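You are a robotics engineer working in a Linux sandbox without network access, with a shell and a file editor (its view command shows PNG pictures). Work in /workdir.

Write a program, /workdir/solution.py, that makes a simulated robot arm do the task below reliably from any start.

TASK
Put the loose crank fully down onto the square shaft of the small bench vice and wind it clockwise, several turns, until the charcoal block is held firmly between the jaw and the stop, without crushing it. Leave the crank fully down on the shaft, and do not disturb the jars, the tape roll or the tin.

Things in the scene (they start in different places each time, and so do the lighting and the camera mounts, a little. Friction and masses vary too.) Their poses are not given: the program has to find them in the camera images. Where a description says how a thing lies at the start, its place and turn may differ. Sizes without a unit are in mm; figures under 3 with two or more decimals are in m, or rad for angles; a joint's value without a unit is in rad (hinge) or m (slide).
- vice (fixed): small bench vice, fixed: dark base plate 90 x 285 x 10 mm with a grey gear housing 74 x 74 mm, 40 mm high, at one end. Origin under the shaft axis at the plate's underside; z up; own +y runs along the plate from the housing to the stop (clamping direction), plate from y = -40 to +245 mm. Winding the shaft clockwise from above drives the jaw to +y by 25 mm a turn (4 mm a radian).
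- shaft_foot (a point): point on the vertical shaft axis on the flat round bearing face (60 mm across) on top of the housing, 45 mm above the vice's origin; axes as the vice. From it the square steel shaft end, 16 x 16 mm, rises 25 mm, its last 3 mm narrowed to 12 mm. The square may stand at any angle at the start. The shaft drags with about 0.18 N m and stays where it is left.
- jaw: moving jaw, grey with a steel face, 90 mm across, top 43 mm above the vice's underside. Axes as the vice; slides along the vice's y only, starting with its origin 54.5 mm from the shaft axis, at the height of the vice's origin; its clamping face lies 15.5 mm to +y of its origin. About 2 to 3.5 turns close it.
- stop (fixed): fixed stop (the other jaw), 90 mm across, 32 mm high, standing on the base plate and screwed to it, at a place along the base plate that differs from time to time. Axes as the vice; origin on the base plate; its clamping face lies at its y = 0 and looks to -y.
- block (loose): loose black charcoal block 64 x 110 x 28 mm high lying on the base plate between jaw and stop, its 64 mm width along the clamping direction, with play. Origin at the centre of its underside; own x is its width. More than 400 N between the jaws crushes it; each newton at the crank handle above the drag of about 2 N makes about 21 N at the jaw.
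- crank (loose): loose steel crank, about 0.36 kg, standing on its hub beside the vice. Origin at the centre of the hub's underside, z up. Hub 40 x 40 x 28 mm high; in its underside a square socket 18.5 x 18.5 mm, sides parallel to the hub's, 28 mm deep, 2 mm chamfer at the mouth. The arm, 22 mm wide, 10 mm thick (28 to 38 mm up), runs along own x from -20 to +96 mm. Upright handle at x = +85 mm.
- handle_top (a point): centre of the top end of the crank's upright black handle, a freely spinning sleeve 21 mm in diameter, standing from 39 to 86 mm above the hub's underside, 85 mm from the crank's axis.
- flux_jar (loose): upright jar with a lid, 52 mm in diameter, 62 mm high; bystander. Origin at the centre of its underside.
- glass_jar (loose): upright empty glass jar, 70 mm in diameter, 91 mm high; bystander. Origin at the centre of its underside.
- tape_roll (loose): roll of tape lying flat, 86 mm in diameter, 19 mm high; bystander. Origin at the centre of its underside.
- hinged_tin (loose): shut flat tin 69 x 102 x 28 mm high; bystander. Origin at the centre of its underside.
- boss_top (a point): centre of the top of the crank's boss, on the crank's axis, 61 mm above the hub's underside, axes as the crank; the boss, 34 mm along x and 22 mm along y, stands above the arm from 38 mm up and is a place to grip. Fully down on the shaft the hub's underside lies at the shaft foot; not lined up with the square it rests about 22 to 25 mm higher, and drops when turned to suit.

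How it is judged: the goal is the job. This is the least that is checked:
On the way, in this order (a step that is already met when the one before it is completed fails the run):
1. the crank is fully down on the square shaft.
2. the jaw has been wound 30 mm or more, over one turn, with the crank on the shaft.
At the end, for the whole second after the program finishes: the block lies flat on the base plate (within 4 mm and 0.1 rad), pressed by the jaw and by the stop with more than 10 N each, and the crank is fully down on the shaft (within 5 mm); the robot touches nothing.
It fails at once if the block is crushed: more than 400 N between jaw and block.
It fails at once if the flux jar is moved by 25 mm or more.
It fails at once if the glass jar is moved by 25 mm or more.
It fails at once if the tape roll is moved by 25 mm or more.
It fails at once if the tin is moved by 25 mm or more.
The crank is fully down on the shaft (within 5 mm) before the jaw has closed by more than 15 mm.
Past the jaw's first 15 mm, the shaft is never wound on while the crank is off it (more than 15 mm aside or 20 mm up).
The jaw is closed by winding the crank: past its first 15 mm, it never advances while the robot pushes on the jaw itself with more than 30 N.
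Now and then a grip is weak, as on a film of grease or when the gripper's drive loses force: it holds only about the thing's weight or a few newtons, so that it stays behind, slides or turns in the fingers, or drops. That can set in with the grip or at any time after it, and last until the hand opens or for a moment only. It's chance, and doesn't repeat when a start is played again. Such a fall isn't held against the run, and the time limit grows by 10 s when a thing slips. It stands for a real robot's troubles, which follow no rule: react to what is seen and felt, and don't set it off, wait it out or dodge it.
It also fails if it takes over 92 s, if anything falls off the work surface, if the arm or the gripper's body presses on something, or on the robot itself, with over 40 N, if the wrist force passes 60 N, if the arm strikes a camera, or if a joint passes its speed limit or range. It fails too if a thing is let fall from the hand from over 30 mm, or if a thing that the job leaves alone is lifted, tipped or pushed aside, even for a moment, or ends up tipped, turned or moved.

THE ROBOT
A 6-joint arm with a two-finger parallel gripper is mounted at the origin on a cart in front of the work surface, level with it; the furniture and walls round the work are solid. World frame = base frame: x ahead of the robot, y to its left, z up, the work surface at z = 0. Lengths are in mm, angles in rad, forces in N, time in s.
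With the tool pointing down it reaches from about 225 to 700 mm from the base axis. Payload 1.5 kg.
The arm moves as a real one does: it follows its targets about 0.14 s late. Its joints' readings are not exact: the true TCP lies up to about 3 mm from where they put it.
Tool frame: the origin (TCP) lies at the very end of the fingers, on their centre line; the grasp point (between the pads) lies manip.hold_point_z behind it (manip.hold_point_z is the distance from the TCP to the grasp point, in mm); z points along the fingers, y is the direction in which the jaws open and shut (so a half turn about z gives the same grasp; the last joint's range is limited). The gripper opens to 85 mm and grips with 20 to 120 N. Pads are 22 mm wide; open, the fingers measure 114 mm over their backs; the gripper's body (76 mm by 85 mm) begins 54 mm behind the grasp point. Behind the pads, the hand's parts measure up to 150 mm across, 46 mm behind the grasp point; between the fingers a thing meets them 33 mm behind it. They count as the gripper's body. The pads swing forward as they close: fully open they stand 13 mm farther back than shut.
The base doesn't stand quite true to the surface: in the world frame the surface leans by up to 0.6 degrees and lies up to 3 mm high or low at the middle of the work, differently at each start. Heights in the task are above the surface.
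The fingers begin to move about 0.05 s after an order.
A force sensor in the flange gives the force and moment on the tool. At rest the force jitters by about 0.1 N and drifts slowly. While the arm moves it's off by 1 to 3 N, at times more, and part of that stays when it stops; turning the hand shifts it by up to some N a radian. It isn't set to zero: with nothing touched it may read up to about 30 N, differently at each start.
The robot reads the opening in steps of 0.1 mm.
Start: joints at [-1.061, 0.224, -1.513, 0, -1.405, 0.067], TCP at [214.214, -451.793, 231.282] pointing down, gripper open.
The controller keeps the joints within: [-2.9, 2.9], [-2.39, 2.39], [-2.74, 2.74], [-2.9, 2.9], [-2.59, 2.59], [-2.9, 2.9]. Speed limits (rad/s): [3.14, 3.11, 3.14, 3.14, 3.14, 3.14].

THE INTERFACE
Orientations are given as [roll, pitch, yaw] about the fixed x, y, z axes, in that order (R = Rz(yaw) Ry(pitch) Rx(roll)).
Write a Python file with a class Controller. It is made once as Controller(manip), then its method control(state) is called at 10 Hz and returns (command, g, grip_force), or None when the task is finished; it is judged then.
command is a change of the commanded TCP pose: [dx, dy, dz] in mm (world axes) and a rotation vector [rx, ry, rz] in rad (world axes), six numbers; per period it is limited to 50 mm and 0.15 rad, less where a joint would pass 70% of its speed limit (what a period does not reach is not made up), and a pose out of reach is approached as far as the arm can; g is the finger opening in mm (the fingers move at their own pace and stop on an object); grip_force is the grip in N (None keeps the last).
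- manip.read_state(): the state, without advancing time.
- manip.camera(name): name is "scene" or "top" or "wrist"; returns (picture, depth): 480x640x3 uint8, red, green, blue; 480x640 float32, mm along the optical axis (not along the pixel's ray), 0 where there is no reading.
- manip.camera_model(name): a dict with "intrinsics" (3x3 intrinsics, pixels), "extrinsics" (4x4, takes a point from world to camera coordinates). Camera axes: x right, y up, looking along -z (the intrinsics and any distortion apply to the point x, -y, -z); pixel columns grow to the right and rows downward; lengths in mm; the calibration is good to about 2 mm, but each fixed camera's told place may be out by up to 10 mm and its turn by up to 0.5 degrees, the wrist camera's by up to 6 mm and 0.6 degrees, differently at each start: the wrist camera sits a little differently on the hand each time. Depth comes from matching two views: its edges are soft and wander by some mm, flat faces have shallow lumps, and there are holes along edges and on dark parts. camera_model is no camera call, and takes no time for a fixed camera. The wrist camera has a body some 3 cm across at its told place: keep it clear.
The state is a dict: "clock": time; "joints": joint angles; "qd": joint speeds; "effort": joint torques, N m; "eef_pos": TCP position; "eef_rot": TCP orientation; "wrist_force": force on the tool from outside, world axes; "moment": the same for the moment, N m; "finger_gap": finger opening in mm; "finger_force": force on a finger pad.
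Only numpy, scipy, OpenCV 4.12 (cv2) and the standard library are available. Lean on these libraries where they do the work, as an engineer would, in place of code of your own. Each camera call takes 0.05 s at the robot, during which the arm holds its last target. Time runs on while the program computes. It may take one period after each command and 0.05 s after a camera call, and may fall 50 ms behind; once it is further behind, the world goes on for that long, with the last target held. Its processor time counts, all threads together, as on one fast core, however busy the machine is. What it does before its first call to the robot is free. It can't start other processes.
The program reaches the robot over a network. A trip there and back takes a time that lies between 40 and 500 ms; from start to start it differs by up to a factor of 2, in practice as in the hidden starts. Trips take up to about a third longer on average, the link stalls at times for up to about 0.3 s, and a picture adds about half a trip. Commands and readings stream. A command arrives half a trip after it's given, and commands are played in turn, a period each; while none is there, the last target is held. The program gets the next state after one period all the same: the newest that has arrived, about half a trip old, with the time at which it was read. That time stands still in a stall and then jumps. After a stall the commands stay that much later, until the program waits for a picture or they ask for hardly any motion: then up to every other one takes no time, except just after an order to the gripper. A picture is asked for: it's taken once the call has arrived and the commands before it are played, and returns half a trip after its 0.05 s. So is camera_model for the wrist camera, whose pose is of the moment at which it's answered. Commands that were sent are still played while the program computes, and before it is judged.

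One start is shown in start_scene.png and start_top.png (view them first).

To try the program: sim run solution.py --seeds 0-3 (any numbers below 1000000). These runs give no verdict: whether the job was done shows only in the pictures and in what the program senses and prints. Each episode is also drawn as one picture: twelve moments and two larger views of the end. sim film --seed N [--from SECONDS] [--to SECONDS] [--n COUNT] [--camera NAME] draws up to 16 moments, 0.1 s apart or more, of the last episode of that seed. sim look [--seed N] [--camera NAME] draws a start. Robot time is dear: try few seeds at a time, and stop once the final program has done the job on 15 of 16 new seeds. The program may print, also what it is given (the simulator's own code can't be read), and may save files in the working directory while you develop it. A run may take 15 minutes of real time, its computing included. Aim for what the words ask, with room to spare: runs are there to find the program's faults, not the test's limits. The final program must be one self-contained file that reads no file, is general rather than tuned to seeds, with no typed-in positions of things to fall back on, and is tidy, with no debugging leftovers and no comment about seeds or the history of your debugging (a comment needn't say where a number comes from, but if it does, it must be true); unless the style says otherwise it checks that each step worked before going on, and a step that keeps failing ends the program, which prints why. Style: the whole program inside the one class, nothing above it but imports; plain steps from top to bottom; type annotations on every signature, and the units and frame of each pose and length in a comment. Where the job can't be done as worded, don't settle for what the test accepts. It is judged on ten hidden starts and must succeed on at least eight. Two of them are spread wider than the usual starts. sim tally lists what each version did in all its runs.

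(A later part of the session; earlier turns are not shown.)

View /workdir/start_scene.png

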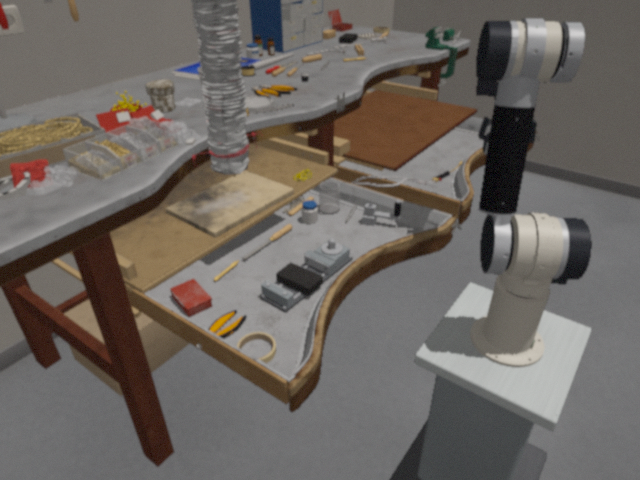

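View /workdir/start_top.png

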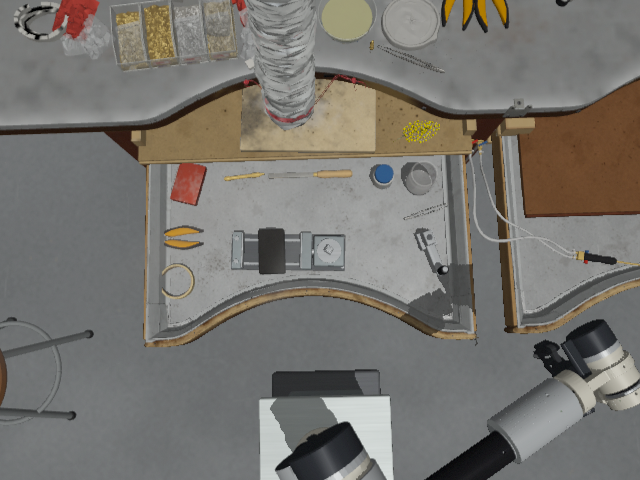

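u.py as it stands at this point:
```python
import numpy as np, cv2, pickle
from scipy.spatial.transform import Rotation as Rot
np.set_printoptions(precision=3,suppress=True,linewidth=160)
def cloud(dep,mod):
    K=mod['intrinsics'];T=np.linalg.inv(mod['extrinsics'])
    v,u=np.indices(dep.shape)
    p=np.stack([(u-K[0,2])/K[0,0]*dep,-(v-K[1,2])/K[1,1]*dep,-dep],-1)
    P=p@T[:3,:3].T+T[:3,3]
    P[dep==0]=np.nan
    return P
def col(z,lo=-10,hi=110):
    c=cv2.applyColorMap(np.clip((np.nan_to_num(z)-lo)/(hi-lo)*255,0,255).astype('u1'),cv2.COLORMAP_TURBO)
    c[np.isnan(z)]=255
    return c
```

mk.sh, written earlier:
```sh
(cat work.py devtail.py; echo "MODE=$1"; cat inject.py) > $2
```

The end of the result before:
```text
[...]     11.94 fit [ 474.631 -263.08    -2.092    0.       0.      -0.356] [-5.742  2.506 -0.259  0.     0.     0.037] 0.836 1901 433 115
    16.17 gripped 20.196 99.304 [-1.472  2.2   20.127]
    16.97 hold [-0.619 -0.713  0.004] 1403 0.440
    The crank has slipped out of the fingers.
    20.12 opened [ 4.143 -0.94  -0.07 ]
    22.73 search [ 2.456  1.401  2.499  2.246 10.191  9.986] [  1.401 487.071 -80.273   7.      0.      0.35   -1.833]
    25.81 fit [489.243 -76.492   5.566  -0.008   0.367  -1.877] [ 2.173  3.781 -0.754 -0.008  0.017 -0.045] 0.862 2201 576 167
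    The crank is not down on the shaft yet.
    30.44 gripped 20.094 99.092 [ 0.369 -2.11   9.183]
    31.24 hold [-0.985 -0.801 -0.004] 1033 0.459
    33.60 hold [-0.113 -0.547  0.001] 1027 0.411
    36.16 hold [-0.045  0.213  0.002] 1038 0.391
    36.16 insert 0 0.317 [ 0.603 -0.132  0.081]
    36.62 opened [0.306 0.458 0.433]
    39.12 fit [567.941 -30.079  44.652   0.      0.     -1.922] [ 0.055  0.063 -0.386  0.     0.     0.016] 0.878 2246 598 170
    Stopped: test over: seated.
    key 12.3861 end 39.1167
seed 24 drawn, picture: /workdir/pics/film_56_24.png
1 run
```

```bash
cd /workdir; sh mk.sh "('carry',6,22.15,2,True)" ta.py; sh mk.sh "('insert',1,24,3,True)" tb.py; sh mk.sh "('square',0.6,0,0,True)" tc.py; sh mk.sh "('xy',3.0,0,0,True)" td.py; sh mk.sh "('wind',45,22.5,9,False)" te.py; sh mk.sh "('tight',0,22,4,False)" tf.py
i=26; for t in ta tb tc td te tf; do echo "=== $t"; sim run $t.py --seeds $i | cut -c1-150 | grep -vE "survey|obstacles|drawn|1 run|printed"; i=$((i+1)); done
```

```text
=== ta
seed 26: ran (26.27 s, 0.86 s of it while the program computed)
  peaks (forces smoothed over 0.04 s; joint_speed as a share of its limit): {'wrist_N': 22.91, 'joint_speed': 0.47}
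    9.52 vice [603.091 -84.798  45.002] -0.676 travel 70.467 [-4.486 -0.229 -0.002]
    11.38 fit [ 411.701 -262.365    1.366    0.       0.       0.507] [-7.391 -5.567 -0.27   0.     0.    -0.017] 0.808 1915 421 121
    15.61 gripped 19.992 99.023 [-2.427  1.176 22.701]
    16.41 hold [-0.126  0.096  0.02 ] 1383 0.411
    19.11 hold [ 0.192 -0.505 -0.001] 1399 0.423
    21.57 hold [-0.537  0.253  0.009] 1413 0.425
    21.57 insert 0 1.541 [0.924 0.097 1.32 ]
    22.02 opened [-0.067 -0.001  0.177]
    24.73 fit [603.89  -85.365  45.275   0.      0.      0.908] [ 0.798 -0.567  0.273  0.     0.     0.013] 0.847 2251 529 183
    Stopped: test over: seated.
    key 5.2044 end 24.725
=== tb
seed 27: ran (25.34 s, 0.95 s of it while the program computed)
  peaks (forces smoothed over 0.04 s; joint_speed as a share of its limit): {'wrist_N': 20.51, 'joint_speed': 0.47}
    9.59 vice [596.652 -50.137  45.956] -0.581 travel 77.554 [ 0.508  4.335 -0.956]
    11.74 fit [ 508.52  -256.725   -1.005    0.       0.      -2.358] [-4.132  1.412 -0.823  0.     0.    -0.002] 0.811 2077 540 125
    16.10 gripped 20.196 99.615 [-0.821  0.492 15.854]
    16.90 hold [-1.036 -0.568  0.012] 1164 0.429
    19.65 hold [ 0.224 -0.503 -0.001] 1173 0.468
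    20.68 insert 0 25.661 [ 1.304 -0.733 25.653]
    21.08 opened [-1.648  0.306  0.056]
    23.78 fit [597.155 -50.312  45.613   0.      0.     -2.17 ] [ 0.503 -0.175 -0.343  0.     0.    -0.018] 0.857 2202 516 180
    Stopped: test over: seated.
    key 42.7713 end 23.7833
=== tc
seed 28: ran (34.06 s, 1.12 s of it while the program computed)
  peaks (forces smoothed over 0.04 s; joint_speed as a share of its limit): {'wrist_N': 32.76, 'joint_speed': 0.48}
    9.87 vice [583.646  -2.084  46.17 ] 0.449 travel 61.339 [ 3.462 -1.646 -1.17 ]
    11.82 fit [ 502.397 -155.985    0.342    0.       0.       2.044] [-1.249 -5.901 -0.748  0.     0.    -0.051] 0.821 1980 446 153
    16.06 gripped 20.298 99.157 [-0.76  -0.725 20.851]
    16.86 hold [-0.456 -0.823  0.006] 1407 0.463
    19.21 hold [-0.171 -0.365 -0.   ] 1393 0.423
    20.47 hold [ 0.458  0.032 -0.004] 1395 0.435
    20.47 insert 0 21.154 [ 1.49  -0.086 21.103]
    22.23 hold [-0.078  0.161  0.001] 1402 0.424
    22.23 insert -0.260 20.709 [ 1.403  0.15  20.538]
    26.08 unsettled [ 1.792  2.136 -1.635]
    26.68 hold [-0.325  0.114  0.004] 1404 0.418
    26.68 insert 0.260 21.074 [ 1.868  1.977 20.942]
    30.14 hold [-0.104 -0.141  0.003] 1393 0.444
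    30.14 insert -0.520 -0.130 [0.643 0.031 0.014]
    30.59 opened [-0.093 -0.54  -0.422]
    32.49 fit [583.265  -2.274  45.912   0.      0.      2.098] [-0.381 -0.19  -0.258  0.     0.    -0.001] 0.846 2227 494 186
    Stopped: test over: seated.
    key 9.1000 end 32.4917
=== td
seed 29: ran (11.58 s, 0.71 s of it while the program computed)
  peaks (forces smoothed over 0.04 s; joint_speed as a share of its limit): {'wrist_N': 1.95, 'joint_speed': 0.46}
    Something stands in the sweep of the crank's arm: the arm will be lifted over it.
    9.98 vice [ 665.389 -182.672   48.78 ] 0.423 travel -8.090 [-2.135  0.276 -3.78 ]
    Stopped: a jaw travel of -8 mm does not fit this vice.
    key 9.2878 end 9.9833
=== te
seed 30: ran (58.34 s, 1.01 s of it while the program computed)
  peaks (forces smoothed over 0.04 s; joint_speed as a share of its limit): {'wrist_N': 18.95, 'joint_speed': 0.48}
    Something stands in the sweep of the crank's arm: the arm will be lifted over it.
    9.62 vice [579.094 -91.24   44.448] -0.616 travel 79.104 [-2.442  0.064  0.552]
    11.32 fit [ 453.368 -194.383   -1.138    0.       0.       1.363] [-1.726  0.858 -0.699  0.     0.     0.054] 0.830 1917 416 143
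    15.80 gripped 20.196 99.588 [-1.9    0.673 18.803]
    16.60 hold [-0.119 -0.486  0.005] 1390 0.408
    19.21 hold [ 0.012 -0.552  0.001] 1376 0.438
    22.78 hold [-0.071  0.293 -0.001] 1392 0.433
    22.78 insert 0 0.226 [ 0.743 -0.079 -0.057]
    23.28 opened [-1.197  0.203 -0.088]
    25.88 fit [580.355 -90.45   44.473   0.      0.      0.951] [ 1.261  0.791  0.025  0.     0.    -0.004] 0.863 2222 558 185
    30.75 gripped 18.666 78.029 [0.708 0.183 2.41 ]
    52.55 tight True -14.847 11.431
    Tight with 11.4 N on the handle, +1.0 mm from the jaw's expected stop.
    54.65 eased 19.235 1.620 [-1.149  2.015 -0.508]
    54.95 opened [ 0.27   0.074 -0.591]
    56.65 fit [579.76  -90.962  44.417   0.      0.    -19.069] [ 0.666  0.279 -0.031  0.     0.     0.051] 0.857 2257 646 165
    Done: block clamped; the handle went back 4 mm when let go, and the hub is -0.0 mm from the shaft foot.
    key 18.5767 end 56.65
=== tf
seed 31: ran (64.57 s, 1.0 s of it while the program computed)
  peaks (forces smoothed over 0.04 s; joint_speed as a share of its limit): {'wrist_N': 20.81, 'joint_speed': 0.47}
    9.93 vice [579.645 -18.107  46.477] -0.096 travel 64.486 [ 3.063  5.852 -1.477]
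    11.78 fit [476.967 -63.407   0.396   0.      0.     -1.436] [-3.166  2.143 -0.203  0.     0.     0.004] 0.851 2100 542 134
    16.51 gripped 20.094 99.354 [-1.387  0.984 20.706]
    17.30 hold [-1.089 -0.572  0.   ] 1186 0.472
    19.58 hold [-0.127 -0.512 -0.   ] 1178 0.469
    22.16 hold [ 0.148  0.198 -0.001] 1154 0.420
    22.16 insert 0 0.346 [ 0.656 -0.132  0.135]
    22.62 opened [-1.22   0.867 -0.22 ]
    24.93 fit [580.381 -19.425  46.354   0.      0.     -1.667] [ 0.735 -1.319 -0.123  0.     0.    -0.   ] 0.872 2218 572 178
    29.56 gripped 19.992 27.414 [ 0.573  2.961 -0.497]
    The handle has slipped out of the fingers.
    46.56 tight False -19.551 0.570
    46.86 eased 0.000 0.421 [-0.309  0.307 -0.516]
    47.36 opened [-0.419 -0.031 -0.368]
    49.06 fit [579.182 -18.579  46.334   0.      0.    -17.961] [-0.464 -0.472 -0.143  0.     0.     0.35 ] 0.847 2372 570 181
    The block is not clamped yet.
    53.99 gripped 19.992 27.119 [1.456 1.107 0.263]
    55.59 tight True -11.669 11.711
    Tight with 11.7 N on the handle, +0.9 mm from the jaw's expected stop.
    60.89 unsettled [ 0.531 -3.375 -3.129]
    60.89 eased 19.539 0.801 [3.035 4.169 4.582]
    61.20 opened [ 0.81  -0.114 -0.445]
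    62.90 fit [579.893 -18.797  46.335   0.      0.    -17.901] [ 0.248 -0.69  -0.142  0.     0.     0.13 ] 0.869 2299 587 191
    Done: block clamped; the handle went back 11 mm when let go, and the hub is -0.1 mm from the shaft foot.
    key 16.9484 end 62.9
```

```bash
cd /workdir; python3 -c "
from u import *
for k,t0,t1 in (('16.9484',44,62),('9.1000',19,27)):
    d=pickle.load(open(f'data/r_{k}.pkl','rb'));last=None
    for st,p,o in d['log']:
        if t0<st['clock']<t1 and (abs(st['qd']).max()<0.03 or k=='9.1000' and st['clock']<23.7) and int(st['clock']*10)%2==0: print(round(st['clock'],2),st['eef_pos']-p[:3],st['wrist_force']-d['vars']['zero'],round(abs(st['qd']).max(),3),o)
    print()
rows=[]
for k in ('9.2878','18.5767'):
    d=pickle.load(open(f'data/r_{k}.pkl','rb'));im,dep,mod=d['pics'][0][:3];P=cloud(dep,mod)
    f=lambda a:cv2.resize(a[130:370,120:500],None,fx=2,fy=2,interpolation=0)
    rows.append(np.hstack([f(im[...,::-1]),f(col(P[...,2]))]))
cv2.imwrite('m.png',np.vstack(rows))
"; grep -h -E "survey|obstacles" data/r_9.2878.txt data/r_18.5767.txt
```

View /workdir/m.png

```text
46.65 [-1.191  1.299  0.618] [ 0.385  0.619 -0.23 ] 0.03 0.0
46.86 [ 0.045 -0.333  0.531] [ 0.387  0.203 -0.683] 0.007 37
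47.05 [ 0.069 -0.34   0.519] [ 0.239 -0.152 -0.426] 0.002 37
47.25 [ 0.083 -0.315  0.539] [-0.008 -0.091 -0.576] 0.001 37
47.46 [  3.67   -2.141 -15.199] [ 0.187 -0.114 -0.414] 0.001 37
49.06 [ 2.187 -5.881  3.593] [ 1.356  0.048 -0.326] 0.015 35
51.09 [-0.36   0.546  5.015] [ 0.436  0.037 -0.135] 0.024 35
51.2 [-0.597  0.684  4.945] [-0.029  0.482 -0.223] 0.019 35
51.4 [-0.815  1.153  4.841] [0.506 0.079 0.035] 0.025 35
51.49 [-0.913  1.363  4.794] [ 0.796  0.02  -0.279] 0.027 35
51.8 [-0.918  1.883  4.733] [-0.033  0.728 -0.409] 0.028 35
52.0 [-0.899  0.732  4.871] [ 0.143  0.044 -0.394] 0.03 35
52.09 [-0.883  0.463  4.906] [0.608 0.195 0.108] 0.028 35
52.2 [-0.85   0.312  4.931] [ 0.29  -0.241 -0.302] 0.029 35
52.29 [-0.88   0.254  4.931] [ 0.602 -0.024  0.329] 0.028 35
53.27 [-0.292 -0.19   1.902] [ 0.51   0.092 -0.394] 0.013 35
53.49 [ 0.095 -0.25   1.241] [ 0.591  0.32  -0.1  ] 0.012 35
53.6 [ 0.166 -0.264  0.742] [0. 0. 0.] 0.005 0.0
54.09 [-2.07   2.256  0.664] [1.487 0.858 0.676] 0.001 0.0
55.8 [ 0.322 -0.14  -1.846] [-5.034 12.353  7.811] 0.018 0.0
56.0 [ 2.182 -2.703 -2.063] [-4.709 12.15   8.043] 0.001 0.0
56.2 [ 4.019 -5.053 -2.26 ] [-4.823 11.182  8.028] 0.026 0.0
56.29 [ 4.562 -5.663 -2.647] [-2.243  8.517 10.46 ] 0.024 0.0
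56.49 [ 4.06  -5.502 -2.751] [0.299 7.418 9.836] 0.029 0.0
56.8 [ 2.513 -4.336 -2.839] [2.504 7.111 6.584] 0.02 0.0
56.89 [ 2.184 -4.133 -2.868] [2.634 7.195 6.203] 0.019 0.0
57.09 [ 1.503 -3.731 -2.949] [3.443 6.81  5.616] 0.011 0.0
57.8 [ 1.151 -4.051 -3.088] [2.86  5.34  4.687] 0.007 0.0
58.0 [ 0.802 -3.665 -3.107] [2.861 4.189 4.49 ] 0.004 0.0
58.09 [ 0.648 -3.498 -3.115] [3.093 4.273 4.226] 0.005 0.0
58.29 [ 0.532 -3.375 -3.129] [2.907 4.3   4.528] 0.002 0.0
58.4 [ 0.532 -3.377 -3.129] [3.081 4.387 4.608] 0.002 0.0
58.6 [ 0.534 -3.378 -3.123] [3.051 4.434 4.567] 0.001 0.0
58.89 [ 0.532 -3.377 -3.127] [3.068 4.163 4.653] 0.001 0.0
59.0 [ 0.532 -3.377 -3.126] [2.895 4.201 4.661] 0.001 0.0
59.2 [ 0.534 -3.373 -3.124] [3.068 4.345 4.585] 0.002 0.0
59.29 [ 0.531 -3.376 -3.128] [3.154 4.372 4.527] 0.001 0.0
59.4 [ 0.533 -3.375 -3.126] [3.028 4.385 4.771] 0.003 0.0
59.49 [ 0.534 -3.38  -3.125] [3.093 4.255 4.471] 0.002 0.0
59.6 [ 0.533 -3.378 -3.126] [3.04  4.112 4.737] 0.001 0.0
59.69 [ 0.533 -3.377 -3.126] [2.998 4.399 4.508] 0.001 0.0
60.0 [ 0.533 -3.376 -3.124] [3.069 4.254 4.493] 0.001 0.0
60.09 [ 0.532 -3.377 -3.126] [3.14  4.269 4.575] 0.002 0.0
60.2 [ 0.53  -3.374 -3.128] [3.208 4.246 4.532] 0.002 0.0
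60.6 [ 0.532 -3.379 -3.127] [3.14  4.322 4.502] 0.002 0.0
60.89 [ 0.531 -3.375 -3.129] [3.035 4.169 4.582] 0.001 37
61.0 [ 0.532 -3.377 -3.126] [2.973 4.013 4.526] 0.001 37
61.2 [ 0.657 -4.629 -9.175] [ 0.81  -0.114 -0.445] 0.023 37

19.01 [-0.006 -0.496  4.62 ] [-0.434 -1.66  -5.69 ] 0.105 0.0
19.21 [ 0.245 -0.498  3.52 ] [-0.256 -0.993 -4.89 ] 0.01 0.0
19.47 [ 0.224 -0.501  4.998] [-0.453 -1.056 -4.768] 0.007 0.0
19.67 [ 0.255 -0.488  4.998] [-0.733 -1.577 -5.071] 0.034 0.0
19.87 [ 0.217 -0.517  4.998] [-0.575 -0.834 -5.129] 0.037 0.0
20.07 [ 0.08  -0.101  4.999] [-0.569 -0.398 -4.999] 0.031 0.0
20.27 [ 0.78  -0.059  0.496] [-2.047 -1.207  6.961] 0.035 0.0
20.47 [ 1.272 -0.253 -0.084] [-2.969 -0.935 12.586] 0.002 0.0
20.82 [ 0.465 -1.114 -1.575] [-1.615 -0.206 12.091] 0.302 0.0
21.02 [-0.134 -1.199 -2.707] [ 0.746 -1.712 11.466] 0.611 0.0
21.23 [-0.19  -0.258 -2.777] [ 0.317 -0.775  6.248] 0.355 0.0
21.43 [-0.215  0.038 -2.808] [ 0.149 -1.165  5.282] 0.035 0.0
21.62 [-0.216  0.065  2.189] [ 0.351 -1.377  5.404] 0.001 0.0
21.82 [-0.119  0.08   5.   ] [-0.599 -1.62   6.178] 0.018 0.0
22.02 [1.233 0.143 0.5  ] [-3.962 -0.398 20.338] 0.015 0.0
22.23 [1.674 0.416 0.404] [-4.159  0.116 25.3  ] 0.001 0.0
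22.48 [1.965 0.918 0.04 ] [-3.991  0.081 25.908] 0.001 0.0
22.68 [ 2.978  2.631 -1.223] [-4.342 -1.263 27.523] 0.568 0.0
22.88 [ 2.98   3.367 -1.759] [-5.449 -7.915 19.881] 1.091 0.0
23.08 [ 2.157  2.765 -1.7  ] [-5.789 -8.273 14.063] 0.704 0.0
23.28 [ 1.814  2.2   -1.634] [-4.338 -8.671 11.556] 0.129 0.0
23.48 [ 1.791  2.143 -1.634] [-4.12  -8.932 11.452] 0.043 0.0
23.68 [ 1.793  2.13  -1.635] [-4.105 -9.213 11.026] 0.001 0.0
23.88 [ 1.791  2.133 -1.636] [-4.34  -9.139 11.374] 0.009 0.0
24.08 [ 1.793  2.134 -1.634] [-4.346 -9.364 11.183] 0.001 0.0
24.28 [ 1.791  2.133 -1.636] [-4.438 -9.109 11.195] 0.001 0.0
24.48 [ 1.793  2.133 -1.632] [-4.399 -9.368 11.209] 0.001 0.0
24.68 [ 1.792  2.135 -1.634] [-4.316 -9.177 11.16 ] 0.003 0.0
24.88 [ 1.792  2.135 -1.635] [-4.35  -9.161 11.268] 0.002 0.0
25.08 [ 1.795  2.133 -1.634] [-4.355 -9.274 11.248] 0.003 0.0
25.28 [ 1.792  2.134 -1.636] [-4.426 -9.162 10.85 ] 0.001 0.0
25.48 [ 1.792  2.132 -1.634] [-4.404 -9.186 11.345] 0.003 0.0
25.68 [ 1.79   2.131 -1.638] [-4.405 -9.268 11.313] 0.001 0.0
25.88 [ 1.79   2.132 -1.636] [-4.649 -9.229 11.401] 0.006 0.0
26.08 [1.792 2.136 0.865] [-4.346 -9.202 11.178] 0.001 0.0
26.28 [1.624 2.12  5.   ] [-3.077 -9.146 15.2  ] 0.007 0.0
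26.48 [1.693 1.968 0.5  ] [-5.502 -7.155 28.644] 0.014 0.0
26.68 [1.604 1.709 0.289] [-6.46  -7.158 30.846] 0.002 0.0

0.00 survey [ 647.774 -169.835    0.       0.       0.       0.393] [ 457.    -220.      -2.094  561.    -112.       1.963  617.     108.      -3.142]
8.07 obstacles 10576 10621 (np.float64(37.30285276736223), np.float64(59.866731475243256), np.float64(-1.908415481736853), np.float64(0.9694576192520643))
0.00 survey [569. -96.   0.   0.   0.   0.] [ 445.    -200.       1.309  673.    -180.       2.749  457.    -352.       3.011]
8.12 obstacles 13 16 (np.float64(99.004828971758), np.float64(33.47605444641658), np.float64(-2.9964908256635026), np.float64(-2.975211457917331))
```

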